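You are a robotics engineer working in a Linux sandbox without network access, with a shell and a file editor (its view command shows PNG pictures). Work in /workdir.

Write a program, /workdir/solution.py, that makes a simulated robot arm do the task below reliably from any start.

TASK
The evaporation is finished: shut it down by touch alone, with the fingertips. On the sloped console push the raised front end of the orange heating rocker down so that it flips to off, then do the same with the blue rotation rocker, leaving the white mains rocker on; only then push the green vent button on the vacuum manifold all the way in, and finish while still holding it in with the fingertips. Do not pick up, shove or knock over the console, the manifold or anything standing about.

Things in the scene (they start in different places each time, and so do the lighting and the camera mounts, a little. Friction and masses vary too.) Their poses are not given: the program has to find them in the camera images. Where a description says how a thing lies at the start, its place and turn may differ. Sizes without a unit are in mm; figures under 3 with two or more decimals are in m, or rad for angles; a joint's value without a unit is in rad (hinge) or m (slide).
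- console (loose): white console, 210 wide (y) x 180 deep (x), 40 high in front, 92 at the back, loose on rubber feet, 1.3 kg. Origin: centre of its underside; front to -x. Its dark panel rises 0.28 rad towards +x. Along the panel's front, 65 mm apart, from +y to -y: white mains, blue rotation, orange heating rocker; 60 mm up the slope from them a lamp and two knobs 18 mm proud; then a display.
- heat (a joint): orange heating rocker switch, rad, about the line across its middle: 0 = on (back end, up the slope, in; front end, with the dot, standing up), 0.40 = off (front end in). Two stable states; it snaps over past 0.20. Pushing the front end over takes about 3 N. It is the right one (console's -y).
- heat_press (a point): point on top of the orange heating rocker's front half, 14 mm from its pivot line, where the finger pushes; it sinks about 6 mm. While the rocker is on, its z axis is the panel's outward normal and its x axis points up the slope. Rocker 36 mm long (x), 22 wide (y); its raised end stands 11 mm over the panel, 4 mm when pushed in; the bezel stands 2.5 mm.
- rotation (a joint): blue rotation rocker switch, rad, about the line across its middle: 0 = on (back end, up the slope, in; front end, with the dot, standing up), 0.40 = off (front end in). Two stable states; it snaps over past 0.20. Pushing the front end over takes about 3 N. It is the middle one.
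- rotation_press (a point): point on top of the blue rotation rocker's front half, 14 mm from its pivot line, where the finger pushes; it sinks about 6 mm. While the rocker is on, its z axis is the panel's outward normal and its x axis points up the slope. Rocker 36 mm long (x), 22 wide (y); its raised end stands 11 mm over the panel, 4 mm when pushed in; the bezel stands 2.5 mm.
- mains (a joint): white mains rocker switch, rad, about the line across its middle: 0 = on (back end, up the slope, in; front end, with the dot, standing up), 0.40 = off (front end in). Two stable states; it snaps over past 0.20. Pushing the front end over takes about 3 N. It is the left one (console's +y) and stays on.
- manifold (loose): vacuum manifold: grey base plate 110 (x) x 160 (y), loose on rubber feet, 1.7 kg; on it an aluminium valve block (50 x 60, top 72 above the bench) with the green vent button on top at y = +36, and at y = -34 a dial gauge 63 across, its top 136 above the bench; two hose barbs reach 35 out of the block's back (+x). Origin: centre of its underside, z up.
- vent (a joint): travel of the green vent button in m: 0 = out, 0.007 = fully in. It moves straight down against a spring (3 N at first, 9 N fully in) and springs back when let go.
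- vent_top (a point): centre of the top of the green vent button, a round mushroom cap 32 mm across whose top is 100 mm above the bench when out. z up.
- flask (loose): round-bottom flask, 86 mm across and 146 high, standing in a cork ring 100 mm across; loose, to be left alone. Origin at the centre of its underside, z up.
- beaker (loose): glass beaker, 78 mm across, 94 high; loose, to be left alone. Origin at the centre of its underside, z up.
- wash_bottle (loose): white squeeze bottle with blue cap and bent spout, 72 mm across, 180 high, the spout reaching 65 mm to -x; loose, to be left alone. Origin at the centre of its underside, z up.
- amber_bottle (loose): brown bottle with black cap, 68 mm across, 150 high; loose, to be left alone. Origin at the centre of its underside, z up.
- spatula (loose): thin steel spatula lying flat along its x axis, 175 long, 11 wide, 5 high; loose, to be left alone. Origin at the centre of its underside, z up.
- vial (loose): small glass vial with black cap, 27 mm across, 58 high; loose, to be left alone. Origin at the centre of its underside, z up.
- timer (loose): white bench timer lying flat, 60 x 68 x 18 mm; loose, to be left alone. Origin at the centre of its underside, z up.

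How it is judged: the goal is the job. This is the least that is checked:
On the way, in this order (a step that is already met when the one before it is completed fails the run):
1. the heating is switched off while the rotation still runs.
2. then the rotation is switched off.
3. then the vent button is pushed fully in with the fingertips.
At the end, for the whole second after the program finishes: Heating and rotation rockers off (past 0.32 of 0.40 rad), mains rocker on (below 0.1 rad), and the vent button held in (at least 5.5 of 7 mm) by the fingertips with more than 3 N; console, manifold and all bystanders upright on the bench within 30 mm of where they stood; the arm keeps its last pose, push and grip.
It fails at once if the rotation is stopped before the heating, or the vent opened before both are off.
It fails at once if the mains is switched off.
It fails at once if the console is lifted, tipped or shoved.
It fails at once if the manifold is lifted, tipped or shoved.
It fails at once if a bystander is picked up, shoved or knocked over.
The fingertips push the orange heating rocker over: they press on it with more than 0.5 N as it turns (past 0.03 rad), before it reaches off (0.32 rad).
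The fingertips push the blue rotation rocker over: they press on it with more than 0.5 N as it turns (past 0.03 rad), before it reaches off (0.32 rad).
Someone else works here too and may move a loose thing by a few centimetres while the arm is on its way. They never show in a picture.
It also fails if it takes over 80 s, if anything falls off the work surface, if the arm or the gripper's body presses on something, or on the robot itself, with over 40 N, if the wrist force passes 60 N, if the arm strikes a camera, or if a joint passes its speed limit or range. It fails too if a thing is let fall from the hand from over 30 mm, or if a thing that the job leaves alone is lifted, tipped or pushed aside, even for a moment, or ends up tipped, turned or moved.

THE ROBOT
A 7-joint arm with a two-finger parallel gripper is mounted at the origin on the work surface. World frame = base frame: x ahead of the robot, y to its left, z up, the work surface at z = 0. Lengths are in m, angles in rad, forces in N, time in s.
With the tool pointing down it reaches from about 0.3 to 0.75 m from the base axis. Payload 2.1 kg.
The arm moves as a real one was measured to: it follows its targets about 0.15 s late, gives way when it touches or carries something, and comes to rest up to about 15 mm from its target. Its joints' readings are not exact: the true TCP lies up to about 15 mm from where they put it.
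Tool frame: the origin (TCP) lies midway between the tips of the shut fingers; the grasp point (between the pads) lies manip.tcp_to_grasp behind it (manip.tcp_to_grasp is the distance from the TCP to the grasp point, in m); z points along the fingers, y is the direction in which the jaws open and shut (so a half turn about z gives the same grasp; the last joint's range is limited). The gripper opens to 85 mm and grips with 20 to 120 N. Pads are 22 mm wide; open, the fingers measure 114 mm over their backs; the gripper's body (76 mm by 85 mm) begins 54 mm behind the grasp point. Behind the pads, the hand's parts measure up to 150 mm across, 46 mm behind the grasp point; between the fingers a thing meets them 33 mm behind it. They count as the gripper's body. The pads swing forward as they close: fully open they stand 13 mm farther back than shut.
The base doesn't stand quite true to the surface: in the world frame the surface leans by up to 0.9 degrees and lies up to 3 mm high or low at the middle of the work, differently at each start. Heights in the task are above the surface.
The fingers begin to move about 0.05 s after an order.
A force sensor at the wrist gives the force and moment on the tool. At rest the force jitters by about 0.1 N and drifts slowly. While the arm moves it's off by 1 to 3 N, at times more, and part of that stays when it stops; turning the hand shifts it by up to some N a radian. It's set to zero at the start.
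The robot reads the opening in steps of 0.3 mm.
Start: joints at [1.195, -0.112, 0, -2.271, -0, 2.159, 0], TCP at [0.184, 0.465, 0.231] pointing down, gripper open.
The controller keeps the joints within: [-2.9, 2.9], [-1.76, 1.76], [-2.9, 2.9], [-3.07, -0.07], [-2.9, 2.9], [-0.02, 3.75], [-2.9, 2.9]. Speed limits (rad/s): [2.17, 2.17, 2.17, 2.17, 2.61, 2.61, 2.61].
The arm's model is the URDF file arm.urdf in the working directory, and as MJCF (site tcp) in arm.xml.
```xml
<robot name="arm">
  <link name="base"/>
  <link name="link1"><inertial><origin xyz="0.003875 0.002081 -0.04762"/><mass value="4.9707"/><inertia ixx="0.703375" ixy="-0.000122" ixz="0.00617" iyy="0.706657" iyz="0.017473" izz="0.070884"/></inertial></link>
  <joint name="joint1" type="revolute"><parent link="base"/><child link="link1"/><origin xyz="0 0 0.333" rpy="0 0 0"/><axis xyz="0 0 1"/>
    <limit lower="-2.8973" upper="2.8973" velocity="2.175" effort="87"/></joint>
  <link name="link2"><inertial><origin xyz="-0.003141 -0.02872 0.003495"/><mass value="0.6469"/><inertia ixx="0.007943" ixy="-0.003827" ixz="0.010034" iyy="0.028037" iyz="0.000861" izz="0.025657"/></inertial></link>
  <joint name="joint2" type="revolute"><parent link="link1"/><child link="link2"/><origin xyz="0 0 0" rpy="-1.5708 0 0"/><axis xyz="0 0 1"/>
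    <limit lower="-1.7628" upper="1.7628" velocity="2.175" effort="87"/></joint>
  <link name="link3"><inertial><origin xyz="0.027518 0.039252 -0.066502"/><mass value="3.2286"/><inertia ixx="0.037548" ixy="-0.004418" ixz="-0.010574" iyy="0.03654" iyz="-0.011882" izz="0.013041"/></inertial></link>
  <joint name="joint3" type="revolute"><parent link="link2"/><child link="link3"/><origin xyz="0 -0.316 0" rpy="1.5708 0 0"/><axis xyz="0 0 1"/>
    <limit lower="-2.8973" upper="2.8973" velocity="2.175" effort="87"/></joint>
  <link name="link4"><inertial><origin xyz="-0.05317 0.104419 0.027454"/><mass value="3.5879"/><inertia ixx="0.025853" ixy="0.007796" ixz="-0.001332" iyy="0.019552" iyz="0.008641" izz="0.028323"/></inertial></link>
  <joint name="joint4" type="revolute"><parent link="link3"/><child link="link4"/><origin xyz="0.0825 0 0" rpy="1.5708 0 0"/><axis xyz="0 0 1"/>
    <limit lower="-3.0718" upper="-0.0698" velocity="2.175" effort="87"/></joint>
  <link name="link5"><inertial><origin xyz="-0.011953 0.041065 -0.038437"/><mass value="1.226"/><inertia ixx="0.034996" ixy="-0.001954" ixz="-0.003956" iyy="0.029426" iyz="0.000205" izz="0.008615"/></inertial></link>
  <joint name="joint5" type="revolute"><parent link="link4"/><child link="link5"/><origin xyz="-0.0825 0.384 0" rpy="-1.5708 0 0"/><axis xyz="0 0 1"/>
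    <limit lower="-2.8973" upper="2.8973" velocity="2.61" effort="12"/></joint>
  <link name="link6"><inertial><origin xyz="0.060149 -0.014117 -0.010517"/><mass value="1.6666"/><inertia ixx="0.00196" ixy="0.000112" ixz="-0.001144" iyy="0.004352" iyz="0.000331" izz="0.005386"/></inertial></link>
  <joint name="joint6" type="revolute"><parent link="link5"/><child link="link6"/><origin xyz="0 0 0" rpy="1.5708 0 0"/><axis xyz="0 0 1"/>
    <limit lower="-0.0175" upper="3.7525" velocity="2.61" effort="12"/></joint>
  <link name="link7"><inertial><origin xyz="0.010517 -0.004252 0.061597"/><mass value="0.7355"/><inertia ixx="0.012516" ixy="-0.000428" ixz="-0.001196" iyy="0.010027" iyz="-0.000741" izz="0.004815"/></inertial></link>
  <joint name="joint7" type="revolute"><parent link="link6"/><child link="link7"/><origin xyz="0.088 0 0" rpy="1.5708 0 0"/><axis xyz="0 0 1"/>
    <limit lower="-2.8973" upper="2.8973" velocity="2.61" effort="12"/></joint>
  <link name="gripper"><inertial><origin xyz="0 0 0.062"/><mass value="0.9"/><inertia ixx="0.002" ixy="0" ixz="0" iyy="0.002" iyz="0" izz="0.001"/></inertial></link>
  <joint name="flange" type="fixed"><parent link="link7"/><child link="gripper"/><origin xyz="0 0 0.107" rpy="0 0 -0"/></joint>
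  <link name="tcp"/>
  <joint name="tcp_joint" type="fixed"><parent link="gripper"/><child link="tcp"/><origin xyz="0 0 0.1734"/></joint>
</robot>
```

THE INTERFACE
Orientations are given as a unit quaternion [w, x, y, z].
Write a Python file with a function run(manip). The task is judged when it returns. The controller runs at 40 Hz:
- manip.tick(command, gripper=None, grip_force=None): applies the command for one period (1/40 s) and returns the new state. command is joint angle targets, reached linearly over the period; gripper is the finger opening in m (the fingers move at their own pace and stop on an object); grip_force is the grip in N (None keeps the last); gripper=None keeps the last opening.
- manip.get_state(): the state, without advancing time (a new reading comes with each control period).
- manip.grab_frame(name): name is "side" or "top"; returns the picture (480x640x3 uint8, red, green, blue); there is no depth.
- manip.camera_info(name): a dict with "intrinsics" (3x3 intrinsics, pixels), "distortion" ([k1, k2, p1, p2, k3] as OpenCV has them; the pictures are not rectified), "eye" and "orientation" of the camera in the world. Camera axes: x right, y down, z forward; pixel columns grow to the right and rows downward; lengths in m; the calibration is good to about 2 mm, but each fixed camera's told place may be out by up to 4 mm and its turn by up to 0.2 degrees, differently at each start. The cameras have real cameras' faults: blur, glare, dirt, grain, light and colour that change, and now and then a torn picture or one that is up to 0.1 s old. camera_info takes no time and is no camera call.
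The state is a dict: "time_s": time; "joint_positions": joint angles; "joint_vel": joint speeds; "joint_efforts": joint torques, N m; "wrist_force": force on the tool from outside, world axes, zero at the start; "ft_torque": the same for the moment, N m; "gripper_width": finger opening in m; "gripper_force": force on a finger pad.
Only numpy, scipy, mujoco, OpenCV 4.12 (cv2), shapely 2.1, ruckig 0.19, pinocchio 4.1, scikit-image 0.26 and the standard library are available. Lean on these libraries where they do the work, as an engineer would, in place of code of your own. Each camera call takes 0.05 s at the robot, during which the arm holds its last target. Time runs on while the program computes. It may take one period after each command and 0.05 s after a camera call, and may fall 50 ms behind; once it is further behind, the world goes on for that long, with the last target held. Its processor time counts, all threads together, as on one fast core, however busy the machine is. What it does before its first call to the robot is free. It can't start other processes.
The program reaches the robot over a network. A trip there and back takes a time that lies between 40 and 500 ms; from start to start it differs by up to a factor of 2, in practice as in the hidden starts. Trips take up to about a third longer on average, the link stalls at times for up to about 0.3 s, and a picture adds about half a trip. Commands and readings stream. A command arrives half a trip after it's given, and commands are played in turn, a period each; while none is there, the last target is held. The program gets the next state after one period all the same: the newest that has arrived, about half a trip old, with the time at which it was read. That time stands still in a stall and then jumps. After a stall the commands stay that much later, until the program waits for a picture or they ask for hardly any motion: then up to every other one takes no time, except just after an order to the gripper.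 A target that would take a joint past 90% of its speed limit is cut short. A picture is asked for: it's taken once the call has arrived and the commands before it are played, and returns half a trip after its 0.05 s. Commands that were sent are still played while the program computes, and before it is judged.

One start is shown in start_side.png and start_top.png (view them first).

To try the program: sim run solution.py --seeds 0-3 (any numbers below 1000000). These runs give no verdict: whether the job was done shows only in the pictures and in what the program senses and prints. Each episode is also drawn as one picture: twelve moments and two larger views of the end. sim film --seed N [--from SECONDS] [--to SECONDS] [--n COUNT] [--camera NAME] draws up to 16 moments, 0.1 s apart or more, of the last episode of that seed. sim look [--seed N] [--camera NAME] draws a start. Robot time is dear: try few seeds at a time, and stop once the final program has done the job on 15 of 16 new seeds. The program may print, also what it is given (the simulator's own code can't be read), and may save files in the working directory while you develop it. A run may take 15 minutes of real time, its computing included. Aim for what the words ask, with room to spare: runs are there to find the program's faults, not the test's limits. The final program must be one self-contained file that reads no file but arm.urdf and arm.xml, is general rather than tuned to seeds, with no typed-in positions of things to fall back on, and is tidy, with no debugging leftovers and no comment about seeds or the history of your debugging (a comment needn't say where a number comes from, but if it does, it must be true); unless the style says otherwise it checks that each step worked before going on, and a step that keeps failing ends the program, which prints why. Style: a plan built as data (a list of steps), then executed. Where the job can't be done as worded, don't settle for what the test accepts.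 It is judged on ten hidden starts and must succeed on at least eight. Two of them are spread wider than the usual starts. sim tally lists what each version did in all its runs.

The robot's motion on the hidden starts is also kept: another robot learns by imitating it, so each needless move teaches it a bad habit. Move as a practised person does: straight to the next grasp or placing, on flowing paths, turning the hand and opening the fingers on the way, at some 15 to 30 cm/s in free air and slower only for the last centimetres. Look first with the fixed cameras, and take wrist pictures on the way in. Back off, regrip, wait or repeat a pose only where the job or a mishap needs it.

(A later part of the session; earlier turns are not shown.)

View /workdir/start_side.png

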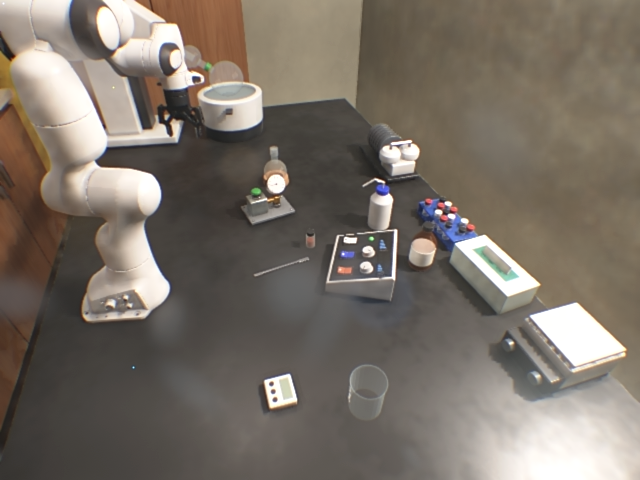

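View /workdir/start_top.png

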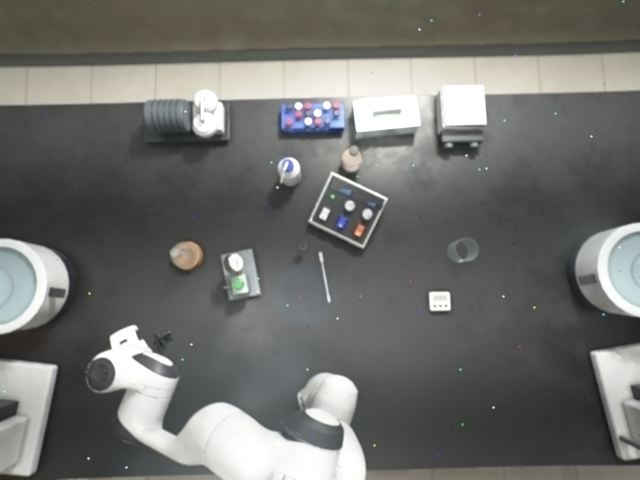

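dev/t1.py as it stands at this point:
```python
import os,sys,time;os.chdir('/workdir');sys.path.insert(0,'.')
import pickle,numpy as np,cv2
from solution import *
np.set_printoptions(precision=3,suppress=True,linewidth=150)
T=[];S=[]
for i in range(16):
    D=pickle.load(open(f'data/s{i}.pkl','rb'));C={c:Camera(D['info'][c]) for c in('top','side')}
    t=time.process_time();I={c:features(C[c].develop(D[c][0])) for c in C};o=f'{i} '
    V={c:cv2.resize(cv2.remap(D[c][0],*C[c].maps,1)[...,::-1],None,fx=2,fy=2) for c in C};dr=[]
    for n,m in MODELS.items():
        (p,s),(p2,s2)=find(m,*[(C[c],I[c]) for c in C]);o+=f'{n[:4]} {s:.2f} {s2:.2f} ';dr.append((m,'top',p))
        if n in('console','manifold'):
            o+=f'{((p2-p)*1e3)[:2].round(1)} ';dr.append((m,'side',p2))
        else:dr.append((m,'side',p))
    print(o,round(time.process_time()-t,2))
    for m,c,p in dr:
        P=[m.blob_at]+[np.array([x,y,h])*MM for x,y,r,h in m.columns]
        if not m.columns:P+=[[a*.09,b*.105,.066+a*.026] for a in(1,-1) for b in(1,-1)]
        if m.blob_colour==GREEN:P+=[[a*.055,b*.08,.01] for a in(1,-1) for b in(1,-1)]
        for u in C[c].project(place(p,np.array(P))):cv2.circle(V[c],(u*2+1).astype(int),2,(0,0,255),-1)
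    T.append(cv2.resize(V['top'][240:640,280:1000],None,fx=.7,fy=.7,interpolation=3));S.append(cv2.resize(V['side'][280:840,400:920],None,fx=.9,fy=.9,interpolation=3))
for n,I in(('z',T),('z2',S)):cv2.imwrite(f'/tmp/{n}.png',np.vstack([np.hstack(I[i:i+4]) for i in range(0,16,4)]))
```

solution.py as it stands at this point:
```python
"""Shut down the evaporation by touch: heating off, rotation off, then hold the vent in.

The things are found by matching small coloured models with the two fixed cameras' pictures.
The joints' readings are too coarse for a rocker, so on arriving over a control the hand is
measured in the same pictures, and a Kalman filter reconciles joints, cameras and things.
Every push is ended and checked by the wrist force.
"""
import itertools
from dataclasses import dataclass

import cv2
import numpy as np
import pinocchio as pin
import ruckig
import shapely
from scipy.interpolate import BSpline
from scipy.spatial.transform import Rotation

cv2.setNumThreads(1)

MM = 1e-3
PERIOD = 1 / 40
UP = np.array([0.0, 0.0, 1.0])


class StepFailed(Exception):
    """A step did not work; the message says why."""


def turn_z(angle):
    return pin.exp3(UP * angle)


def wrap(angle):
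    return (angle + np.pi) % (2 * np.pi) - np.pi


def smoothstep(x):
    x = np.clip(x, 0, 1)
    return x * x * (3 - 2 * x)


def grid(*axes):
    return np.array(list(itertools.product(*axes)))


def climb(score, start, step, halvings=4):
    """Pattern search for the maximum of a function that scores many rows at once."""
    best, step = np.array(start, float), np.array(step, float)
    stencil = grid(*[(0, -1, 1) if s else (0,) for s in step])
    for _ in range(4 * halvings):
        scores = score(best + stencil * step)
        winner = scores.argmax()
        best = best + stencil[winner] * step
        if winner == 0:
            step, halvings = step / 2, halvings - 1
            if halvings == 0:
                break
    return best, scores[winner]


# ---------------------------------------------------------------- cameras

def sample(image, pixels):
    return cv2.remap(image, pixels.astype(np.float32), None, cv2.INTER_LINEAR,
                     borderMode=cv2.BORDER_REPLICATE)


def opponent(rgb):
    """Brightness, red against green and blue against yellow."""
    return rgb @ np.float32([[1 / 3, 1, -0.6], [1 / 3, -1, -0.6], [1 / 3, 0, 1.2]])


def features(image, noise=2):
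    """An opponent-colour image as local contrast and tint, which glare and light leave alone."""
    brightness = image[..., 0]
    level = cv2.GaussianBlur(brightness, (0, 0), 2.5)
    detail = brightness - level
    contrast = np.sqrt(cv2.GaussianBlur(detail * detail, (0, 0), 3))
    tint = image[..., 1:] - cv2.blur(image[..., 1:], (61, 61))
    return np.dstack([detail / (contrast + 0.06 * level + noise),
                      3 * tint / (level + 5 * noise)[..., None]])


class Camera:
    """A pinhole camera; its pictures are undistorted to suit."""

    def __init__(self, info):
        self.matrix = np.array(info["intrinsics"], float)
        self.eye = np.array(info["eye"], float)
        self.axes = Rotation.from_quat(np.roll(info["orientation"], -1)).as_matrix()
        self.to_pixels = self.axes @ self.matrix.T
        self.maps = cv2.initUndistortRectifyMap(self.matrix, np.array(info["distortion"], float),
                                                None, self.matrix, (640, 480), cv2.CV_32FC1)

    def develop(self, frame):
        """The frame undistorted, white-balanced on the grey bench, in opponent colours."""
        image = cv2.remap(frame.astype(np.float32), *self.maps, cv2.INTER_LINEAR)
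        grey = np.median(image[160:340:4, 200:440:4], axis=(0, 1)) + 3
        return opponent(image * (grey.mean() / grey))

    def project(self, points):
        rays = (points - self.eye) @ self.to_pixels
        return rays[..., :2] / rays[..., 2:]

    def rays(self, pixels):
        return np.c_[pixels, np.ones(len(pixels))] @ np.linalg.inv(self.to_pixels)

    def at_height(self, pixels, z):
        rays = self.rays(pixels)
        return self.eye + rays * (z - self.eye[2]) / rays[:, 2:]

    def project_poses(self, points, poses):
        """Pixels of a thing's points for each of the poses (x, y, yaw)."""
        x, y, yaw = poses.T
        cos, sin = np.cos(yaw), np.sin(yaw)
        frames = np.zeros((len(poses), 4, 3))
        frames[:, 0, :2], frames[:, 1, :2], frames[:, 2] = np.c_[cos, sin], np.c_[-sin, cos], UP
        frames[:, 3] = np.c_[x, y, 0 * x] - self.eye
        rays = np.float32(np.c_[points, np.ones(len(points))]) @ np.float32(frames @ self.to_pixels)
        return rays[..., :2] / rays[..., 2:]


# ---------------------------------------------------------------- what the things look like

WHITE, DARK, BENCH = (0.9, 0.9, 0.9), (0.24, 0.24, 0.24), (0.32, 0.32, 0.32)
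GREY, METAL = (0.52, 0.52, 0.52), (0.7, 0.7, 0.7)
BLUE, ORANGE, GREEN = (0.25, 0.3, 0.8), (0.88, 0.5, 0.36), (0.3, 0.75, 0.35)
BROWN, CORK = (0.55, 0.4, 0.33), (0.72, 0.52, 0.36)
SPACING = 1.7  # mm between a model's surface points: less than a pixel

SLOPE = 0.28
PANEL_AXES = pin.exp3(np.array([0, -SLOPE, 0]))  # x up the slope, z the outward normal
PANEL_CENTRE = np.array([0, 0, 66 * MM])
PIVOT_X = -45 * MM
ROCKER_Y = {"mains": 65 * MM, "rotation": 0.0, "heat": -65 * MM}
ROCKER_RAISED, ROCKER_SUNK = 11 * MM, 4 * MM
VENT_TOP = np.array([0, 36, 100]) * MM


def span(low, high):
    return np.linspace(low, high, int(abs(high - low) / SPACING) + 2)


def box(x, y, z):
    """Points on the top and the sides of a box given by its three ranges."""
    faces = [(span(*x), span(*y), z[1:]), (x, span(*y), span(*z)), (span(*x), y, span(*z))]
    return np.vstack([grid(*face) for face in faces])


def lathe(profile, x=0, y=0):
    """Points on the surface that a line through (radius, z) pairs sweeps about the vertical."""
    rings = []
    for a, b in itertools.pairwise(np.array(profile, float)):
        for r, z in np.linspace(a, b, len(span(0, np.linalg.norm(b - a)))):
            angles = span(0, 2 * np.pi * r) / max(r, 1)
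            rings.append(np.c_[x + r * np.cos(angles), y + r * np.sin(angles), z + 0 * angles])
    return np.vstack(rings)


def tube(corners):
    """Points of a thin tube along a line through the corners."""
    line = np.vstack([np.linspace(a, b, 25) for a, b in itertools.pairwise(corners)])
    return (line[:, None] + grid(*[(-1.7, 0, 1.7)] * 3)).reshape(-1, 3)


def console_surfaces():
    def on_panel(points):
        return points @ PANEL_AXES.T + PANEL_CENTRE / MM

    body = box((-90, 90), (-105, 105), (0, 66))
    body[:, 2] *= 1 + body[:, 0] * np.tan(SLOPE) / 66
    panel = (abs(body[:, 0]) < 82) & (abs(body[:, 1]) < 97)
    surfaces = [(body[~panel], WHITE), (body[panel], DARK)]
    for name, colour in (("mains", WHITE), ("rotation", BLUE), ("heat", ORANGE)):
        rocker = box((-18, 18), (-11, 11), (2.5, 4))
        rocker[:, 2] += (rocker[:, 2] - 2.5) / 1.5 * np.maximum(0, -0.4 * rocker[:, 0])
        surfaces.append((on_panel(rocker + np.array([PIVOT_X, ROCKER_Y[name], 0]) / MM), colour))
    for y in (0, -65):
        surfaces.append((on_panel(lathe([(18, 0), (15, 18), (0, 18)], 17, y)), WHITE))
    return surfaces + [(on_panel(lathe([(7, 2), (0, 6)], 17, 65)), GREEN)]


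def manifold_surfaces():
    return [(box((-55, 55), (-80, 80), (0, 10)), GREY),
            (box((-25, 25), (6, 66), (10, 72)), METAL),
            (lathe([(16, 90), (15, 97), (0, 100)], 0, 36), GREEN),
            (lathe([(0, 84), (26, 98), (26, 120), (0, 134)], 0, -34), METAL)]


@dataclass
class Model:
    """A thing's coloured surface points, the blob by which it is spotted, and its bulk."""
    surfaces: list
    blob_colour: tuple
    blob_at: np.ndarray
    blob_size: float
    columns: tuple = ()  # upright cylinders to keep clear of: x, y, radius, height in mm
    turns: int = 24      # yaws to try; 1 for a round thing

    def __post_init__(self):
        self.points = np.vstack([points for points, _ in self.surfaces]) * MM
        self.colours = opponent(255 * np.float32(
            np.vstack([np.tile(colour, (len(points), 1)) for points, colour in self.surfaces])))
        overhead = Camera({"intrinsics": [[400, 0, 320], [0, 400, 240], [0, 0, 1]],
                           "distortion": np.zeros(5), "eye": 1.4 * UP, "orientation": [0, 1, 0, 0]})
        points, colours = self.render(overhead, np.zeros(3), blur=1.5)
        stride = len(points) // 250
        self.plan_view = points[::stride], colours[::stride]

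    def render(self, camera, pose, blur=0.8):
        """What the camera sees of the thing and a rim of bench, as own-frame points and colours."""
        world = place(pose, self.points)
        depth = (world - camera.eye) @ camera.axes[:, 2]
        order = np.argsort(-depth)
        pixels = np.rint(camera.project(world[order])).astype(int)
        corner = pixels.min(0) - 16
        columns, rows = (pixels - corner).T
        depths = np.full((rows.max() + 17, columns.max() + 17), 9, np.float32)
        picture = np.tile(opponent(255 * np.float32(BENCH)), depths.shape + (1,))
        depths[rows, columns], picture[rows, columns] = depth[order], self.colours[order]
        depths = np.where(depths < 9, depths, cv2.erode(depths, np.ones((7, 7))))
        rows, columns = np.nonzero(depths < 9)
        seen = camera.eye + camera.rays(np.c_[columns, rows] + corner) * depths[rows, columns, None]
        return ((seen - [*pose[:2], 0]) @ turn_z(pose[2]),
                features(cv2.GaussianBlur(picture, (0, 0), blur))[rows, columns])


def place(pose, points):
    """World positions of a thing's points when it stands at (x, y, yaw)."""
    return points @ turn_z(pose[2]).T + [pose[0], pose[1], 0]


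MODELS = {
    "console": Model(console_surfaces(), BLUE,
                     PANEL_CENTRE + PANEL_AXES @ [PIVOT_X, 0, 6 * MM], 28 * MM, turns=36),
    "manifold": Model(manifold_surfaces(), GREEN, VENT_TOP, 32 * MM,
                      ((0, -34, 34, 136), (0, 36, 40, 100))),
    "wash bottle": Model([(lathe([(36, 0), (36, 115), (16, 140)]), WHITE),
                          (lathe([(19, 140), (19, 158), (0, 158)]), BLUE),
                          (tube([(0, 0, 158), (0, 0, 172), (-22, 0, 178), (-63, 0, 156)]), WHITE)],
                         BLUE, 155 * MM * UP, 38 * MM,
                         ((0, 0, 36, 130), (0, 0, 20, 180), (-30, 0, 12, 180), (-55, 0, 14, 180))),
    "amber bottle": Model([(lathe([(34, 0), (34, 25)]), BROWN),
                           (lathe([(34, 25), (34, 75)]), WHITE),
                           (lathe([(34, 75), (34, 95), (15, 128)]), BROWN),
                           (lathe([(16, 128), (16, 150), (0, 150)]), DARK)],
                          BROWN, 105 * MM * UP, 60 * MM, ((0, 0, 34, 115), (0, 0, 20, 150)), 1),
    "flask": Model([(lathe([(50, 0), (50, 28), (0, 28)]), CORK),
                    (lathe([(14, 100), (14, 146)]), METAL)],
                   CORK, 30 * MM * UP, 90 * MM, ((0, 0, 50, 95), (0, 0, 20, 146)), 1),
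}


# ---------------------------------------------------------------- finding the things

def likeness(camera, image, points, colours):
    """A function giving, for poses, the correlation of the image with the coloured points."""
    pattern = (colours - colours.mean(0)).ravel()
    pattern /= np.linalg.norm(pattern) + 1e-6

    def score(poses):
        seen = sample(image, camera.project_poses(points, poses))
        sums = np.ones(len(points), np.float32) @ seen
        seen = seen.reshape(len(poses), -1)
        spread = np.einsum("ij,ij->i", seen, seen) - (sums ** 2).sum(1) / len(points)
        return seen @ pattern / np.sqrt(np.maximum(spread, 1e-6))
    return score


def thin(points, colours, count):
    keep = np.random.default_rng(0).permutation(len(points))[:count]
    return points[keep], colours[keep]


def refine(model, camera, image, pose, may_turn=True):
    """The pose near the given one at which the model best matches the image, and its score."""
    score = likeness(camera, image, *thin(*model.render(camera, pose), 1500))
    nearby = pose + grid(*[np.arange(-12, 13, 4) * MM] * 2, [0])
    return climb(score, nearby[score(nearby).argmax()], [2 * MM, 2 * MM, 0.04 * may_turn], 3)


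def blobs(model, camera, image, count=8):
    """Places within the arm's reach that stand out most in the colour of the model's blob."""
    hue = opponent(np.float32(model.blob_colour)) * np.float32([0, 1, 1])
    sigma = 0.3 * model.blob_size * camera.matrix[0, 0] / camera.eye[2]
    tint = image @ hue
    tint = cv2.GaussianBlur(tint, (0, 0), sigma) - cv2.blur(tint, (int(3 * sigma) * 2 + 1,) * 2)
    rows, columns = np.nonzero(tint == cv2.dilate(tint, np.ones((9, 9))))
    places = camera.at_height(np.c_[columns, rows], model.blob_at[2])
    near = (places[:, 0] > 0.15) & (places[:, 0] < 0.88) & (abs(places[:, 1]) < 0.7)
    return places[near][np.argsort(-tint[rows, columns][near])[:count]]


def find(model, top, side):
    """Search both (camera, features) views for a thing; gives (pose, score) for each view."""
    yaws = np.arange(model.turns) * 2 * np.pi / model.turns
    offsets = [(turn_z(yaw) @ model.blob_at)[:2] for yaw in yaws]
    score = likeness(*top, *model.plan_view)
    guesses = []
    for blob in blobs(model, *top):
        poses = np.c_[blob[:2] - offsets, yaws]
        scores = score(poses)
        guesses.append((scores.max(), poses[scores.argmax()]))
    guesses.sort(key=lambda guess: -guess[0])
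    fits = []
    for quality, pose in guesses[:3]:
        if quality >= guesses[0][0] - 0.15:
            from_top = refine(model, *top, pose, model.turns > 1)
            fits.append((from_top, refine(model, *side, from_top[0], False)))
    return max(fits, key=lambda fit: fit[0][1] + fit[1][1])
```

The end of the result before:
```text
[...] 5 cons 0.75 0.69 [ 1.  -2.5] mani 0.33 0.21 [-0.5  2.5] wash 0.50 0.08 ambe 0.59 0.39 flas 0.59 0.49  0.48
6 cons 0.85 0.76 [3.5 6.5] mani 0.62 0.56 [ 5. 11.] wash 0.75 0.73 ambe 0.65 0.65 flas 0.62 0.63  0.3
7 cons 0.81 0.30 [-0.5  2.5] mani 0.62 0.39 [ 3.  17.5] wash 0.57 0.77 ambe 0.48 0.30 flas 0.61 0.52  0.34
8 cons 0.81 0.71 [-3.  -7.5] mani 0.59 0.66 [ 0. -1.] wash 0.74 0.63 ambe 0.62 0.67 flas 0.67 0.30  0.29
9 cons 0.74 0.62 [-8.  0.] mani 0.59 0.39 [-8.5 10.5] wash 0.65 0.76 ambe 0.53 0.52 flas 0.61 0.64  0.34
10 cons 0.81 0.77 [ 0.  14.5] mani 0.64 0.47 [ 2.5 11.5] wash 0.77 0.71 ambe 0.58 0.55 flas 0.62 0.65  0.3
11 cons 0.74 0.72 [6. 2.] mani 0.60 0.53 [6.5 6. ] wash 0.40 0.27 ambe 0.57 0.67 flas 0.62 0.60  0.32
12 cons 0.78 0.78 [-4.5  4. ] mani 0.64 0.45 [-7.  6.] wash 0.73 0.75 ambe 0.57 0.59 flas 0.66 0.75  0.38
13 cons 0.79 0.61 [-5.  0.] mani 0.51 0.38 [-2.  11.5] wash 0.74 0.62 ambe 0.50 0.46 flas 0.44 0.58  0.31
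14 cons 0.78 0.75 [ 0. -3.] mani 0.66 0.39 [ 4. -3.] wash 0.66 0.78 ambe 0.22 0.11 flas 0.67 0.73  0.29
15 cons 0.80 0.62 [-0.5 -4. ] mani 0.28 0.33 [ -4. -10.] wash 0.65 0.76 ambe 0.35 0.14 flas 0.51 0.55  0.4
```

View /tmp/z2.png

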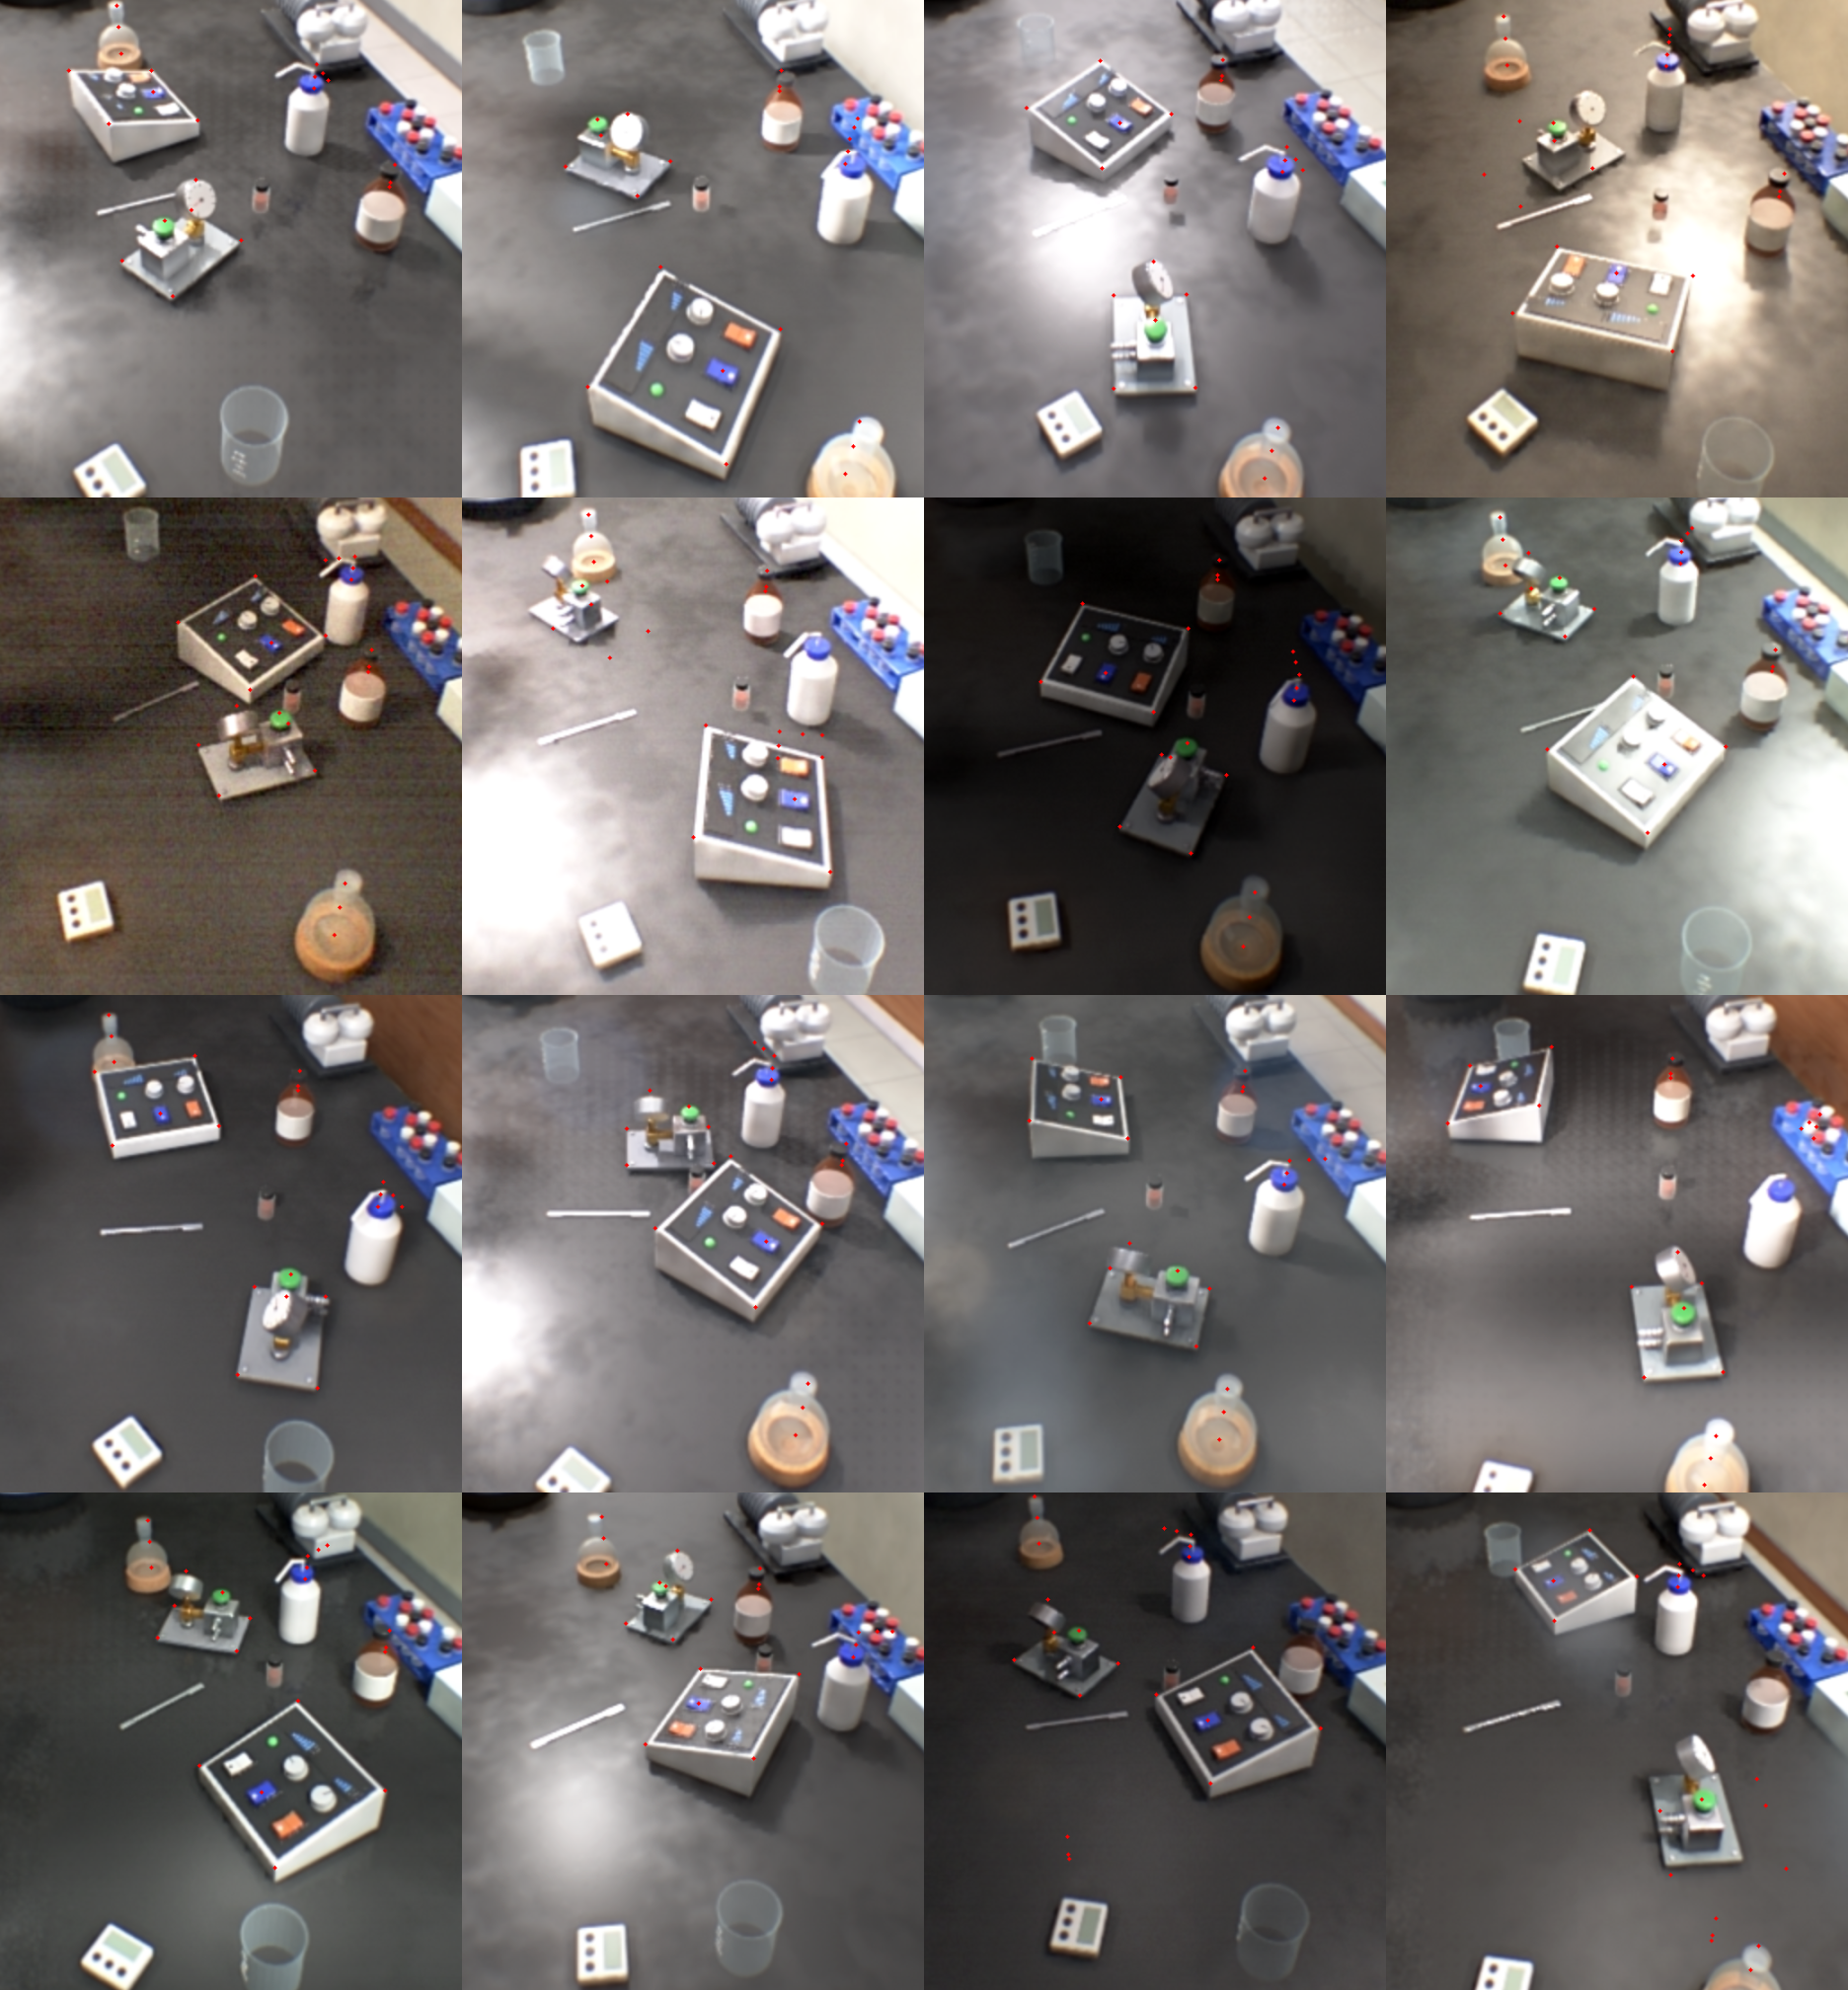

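```bash
cd /workdir; python - <<'E'
s=open('solution.py').read()
a=s.index("        overhead = Camera(");b=s.index("    def render(")
s=s[:a]+'''        self.directions, views = [], []
        for slant, bearing in grid((0.1, 0.35, 0.7, 1.0), np.arange(24) * np.pi / 12):
            axes = turn_z(bearing) @ pin.exp3(np.array([np.pi - slant, 0, 0]))
            camera = Camera(np.array([[400, 0, 0], [0, 400, 0], [0, 0, 1.0]]), -1.3 * axes[:, 2], axes)
            points, colours = self.render(camera, np.zeros(3), blur=1.2)
            keep = np.linspace(0, len(points) - 1, 600).astype(int)
            self.directions.append(-axes[:, 2])
            views.append((points[keep], colours[keep]))
        self.view_points, self.view_colours = (np.array(part) for part in zip(*views))

    def nearest_views(self, camera, poses):
        """For each pose, the stored view from the direction closest to the camera's."""
        to_eye = camera.eye - poses * [1, 1, 0]
        to_eye = Rotation.from_rotvec(-poses[:, 2:] * UP).apply(to_eye)
        nearest = (to_eye @ np.transpose(self.directions)).argmax(1)
        return self.view_points[nearest], self.view_colours[nearest]

'''+s[b:]
a=s.index("class Camera:");b=s.index("    def project(")
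s=s[:a]+'''class Camera:
    """A pinhole camera."""

    def __init__(self, matrix, eye, axes):
        self.matrix, self.eye, self.axes = matrix, eye, axes
        self.to_pixels = axes @ matrix.T

'''+s[b:]
s=s.replace('''        rays = np.float32(np.c_[points, np.ones(len(points))]) @ np.float32(frames @ self.to_pixels)
        return rays[..., :2] / rays[..., 2:]
''','''        frames = np.float32(frames @ self.to_pixels)
        rays = np.float32(points) @ frames[:, :3] + frames[:, 3:]
        return rays[..., :2] / rays[..., 2:]


class FixedCamera(Camera):
    """One of the cell's cameras; its pictures are undistorted to suit the pinhole model."""

    def __init__(self, info):
        axes = Rotation.from_quat(np.roll(info["orientation"], -1)).as_matrix()
        super().__init__(np.array(info["intrinsics"], float), np.array(info["eye"], float), axes)
        self.maps = cv2.initUndistortRectifyMap(self.matrix, np.array(info["distortion"], float),
                                                None, self.matrix, (640, 480), cv2.CV_32FC1)

    def develop(self, frame):
        """The frame undistorted, white-balanced on the grey bench, in opponent colours."""
        image = cv2.remap(frame.astype(np.float32), *self.maps, cv2.INTER_LINEAR)
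        grey = np.median(image[160:340:4, 200:440:4], axis=(0, 1)) + 3
        return opponent(image * (grey.mean() / grey))
''')
a=s.index("def likeness(")
s=s[:a]+'''def likeness(camera, image, points, colours):
    """A function giving, for poses, the correlation of the image with the coloured points."""
    pattern = (colours - colours.mean(-2, keepdims=True)).reshape(*colours.shape[:-2], -1)
    pattern /= np.linalg.norm(pattern, axis=-1, keepdims=True) + 1e-6
    count = points.shape[-2]

    def score(poses):
        seen = sample(image, camera.project_poses(points, poses))
        sums = np.ones(count, np.float32) @ seen
        seen = seen.reshape(len(poses), -1)
        spread = np.einsum("ij,ij->i", seen, seen) - (sums ** 2).sum(1) / count
        return np.einsum("...i,...i->...", seen, pattern) / np.sqrt(np.maximum(spread, 1e-6))
    return score


def thin(points, colours, count):
    keep = np.random.default_rng(0).permutation(len(points))[:count]
    return points[keep], colours[keep]


def refine(model, camera, image, pose, may_turn):
    """The pose near the given one at which the model best matches the image, and its score."""
    score = likeness(camera, image, *thin(*model.render(camera, pose), 1500))
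    nearby = pose + grid(*[np.arange(-12, 13, 4) * MM] * 2, [0])
    return climb(score, nearby[score(nearby).argmax()], [2 * MM, 2 * MM, 0.04 * may_turn], 3)


def tint_map(model, camera, image):
    """How much each pixel stands out in the colour and at the size of the model's blob."""
    tint = np.maximum(image @ (opponent(np.float32(model.blob_colour)) * np.float32([0, 1, 1])), 0)
    sigma = 0.25 * model.blob_size * camera.matrix[0, 0] / 1.3
    return cv2.GaussianBlur(tint, (0, 0), sigma) - cv2.blur(tint, (int(3 * sigma) * 2 + 1,) * 2)


def blobs(model, top, side, count=10):
    """Likely places of the model's blob over the bench, as each of the two views has them."""
    tint = tint_map(model, *top)
    rows, columns = np.nonzero(tint == cv2.dilate(tint, np.ones((9, 9))))
    places = top[0].at_height(np.c_[columns, rows], model.blob_at[2])
    near = (places[:, 0] > 0.15) & (places[:, 0] < 0.9) & (abs(places[:, 1]) < 0.7)
    places = places[near][np.argsort(-tint[rows, columns][near])[:count]]
    around = side[0].project(places)[:, None] + grid(*[range(-3, 4)] * 2)
    peaks = around[np.arange(len(places)), sample(tint_map(model, *side), around).argmax(1)]
    return places, side[0].at_height(peaks, model.blob_at[2])


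def find(model, top, side):
    """Search both (camera, features) views for a thing; gives (pose, score) for each view."""
    yaws = np.arange(model.turns) * 2 * np.pi / model.turns
    offsets = np.array([[*(-turn_z(yaw) @ model.blob_at)[:2], yaw] for yaw in yaws])
    guesses = [(places[:, None] * [1, 1, 0] + offsets).reshape(-1, 3)
               for places in blobs(model, top, side)]
    scores = sum(likeness(camera, image, *model.nearest_views(camera, poses))(poses)
                 for (camera, image), poses in zip((top, side), guesses))
    from_top = refine(model, *top, guesses[0][scores.argmax()], model.turns > 1)
    return from_top, refine(model, *side, from_top[0], False)
'''
open('solution.py','w').write(s)
E
sed -i 's/Camera(D/FixedCamera(D/' dev/t1.py
time OMP_NUM_THREADS=1 python dev/t1.py
```

View /tmp/z2.png

```text
0 cons 0.79 0.65 [-4.5  5.5] mani 0.68 0.39 [0.  6.5] wash 0.74 0.81 ambe 0.60 0.43 flas 0.45 0.35  0.75
1 cons 0.80 0.68 [  4.5 -10. ] mani 0.45 0.34 [10. -6.] wash 0.77 0.69 ambe 0.63 0.58 flas 0.41 0.26  0.59
2 cons 0.82 0.59 [-3.  5.] mani 0.60 0.34 [-1.  8.] wash 0.75 0.77 ambe 0.58 0.46 flas 0.33 0.40  0.53
3 cons 0.73 0.41 [-2. -1.] mani 0.35 0.26 [-3.5 -6.5] wash 0.59 0.49 ambe 0.17 0.26 flas 0.57 0.62  0.63
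4 cons 0.84 0.66 [1.5 2.5] mani 0.60 0.39 [ 3.5 13. ] wash 0.78 0.69 ambe 0.31 0.23 flas 0.43 0.37  0.61
5 cons 0.75 0.68 [ 1.  -2.5] mani 0.35 0.23 [2.5 2.5] wash 0.41 0.28 ambe 0.59 0.39 flas 0.59 0.49  0.54
6 cons 0.85 0.76 [3.5 6.5] mani 0.62 0.56 [ 5. 11.] wash 0.71 0.73 ambe 0.65 0.65 flas 0.38 0.31  0.48
7 cons 0.82 0.30 [-1.5  6. ] mani 0.59 0.40 [ 3.  16.5] wash 0.59 0.75 ambe 0.47 0.30 flas 0.30 0.42  0.58
8 cons 0.82 0.72 [-2.5 -7.5] mani 0.59 0.66 [ 0. -1.] wash 0.73 0.69 ambe 0.62 0.67 flas 0.40 0.42  0.56
9 cons 0.74 0.64 [-8.  0.] mani 0.59 0.39 [-8.5 10.5] wash 0.64 0.76 ambe 0.53 0.52 flas 0.38 0.42  0.61
10 cons 0.80 0.75 [ 0.  14.5] mani 0.64 0.47 [ 2.5 11.5] wash 0.75 0.77 ambe 0.58 0.55 flas 0.36 0.36  0.57
11 cons 0.74 0.72 [6. 2.] mani 0.60 0.53 [6.5 6. ] wash 0.37 0.25 ambe 0.57 0.67 flas 0.42 0.36  0.56
12 cons 0.78 0.78 [-4.5  4. ] mani 0.64 0.45 [-7.  6.] wash 0.72 0.76 ambe 0.57 0.59 flas 0.66 0.75  0.55
13 cons 0.79 0.61 [-5.  0.] mani 0.31 0.26 [-0.5  4. ] wash 0.77 0.74 ambe 0.50 0.46 flas 0.44 0.58  0.53
14 cons 0.78 0.72 [-0.5 -3. ] mani 0.66 0.39 [ 4. -3.] wash 0.76 0.81 ambe 0.49 0.48 flas 0.67 0.73  0.6
15 cons 0.80 0.62 [-0.5 -4. ] mani 0.18 0.37 [  0.5 -13.5] wash 0.69 0.81 ambe 0.29 0.45 flas 0.41 0.45  0.44

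real	0m15.753s
user	0m14.525s
sys	0m1.163s
```

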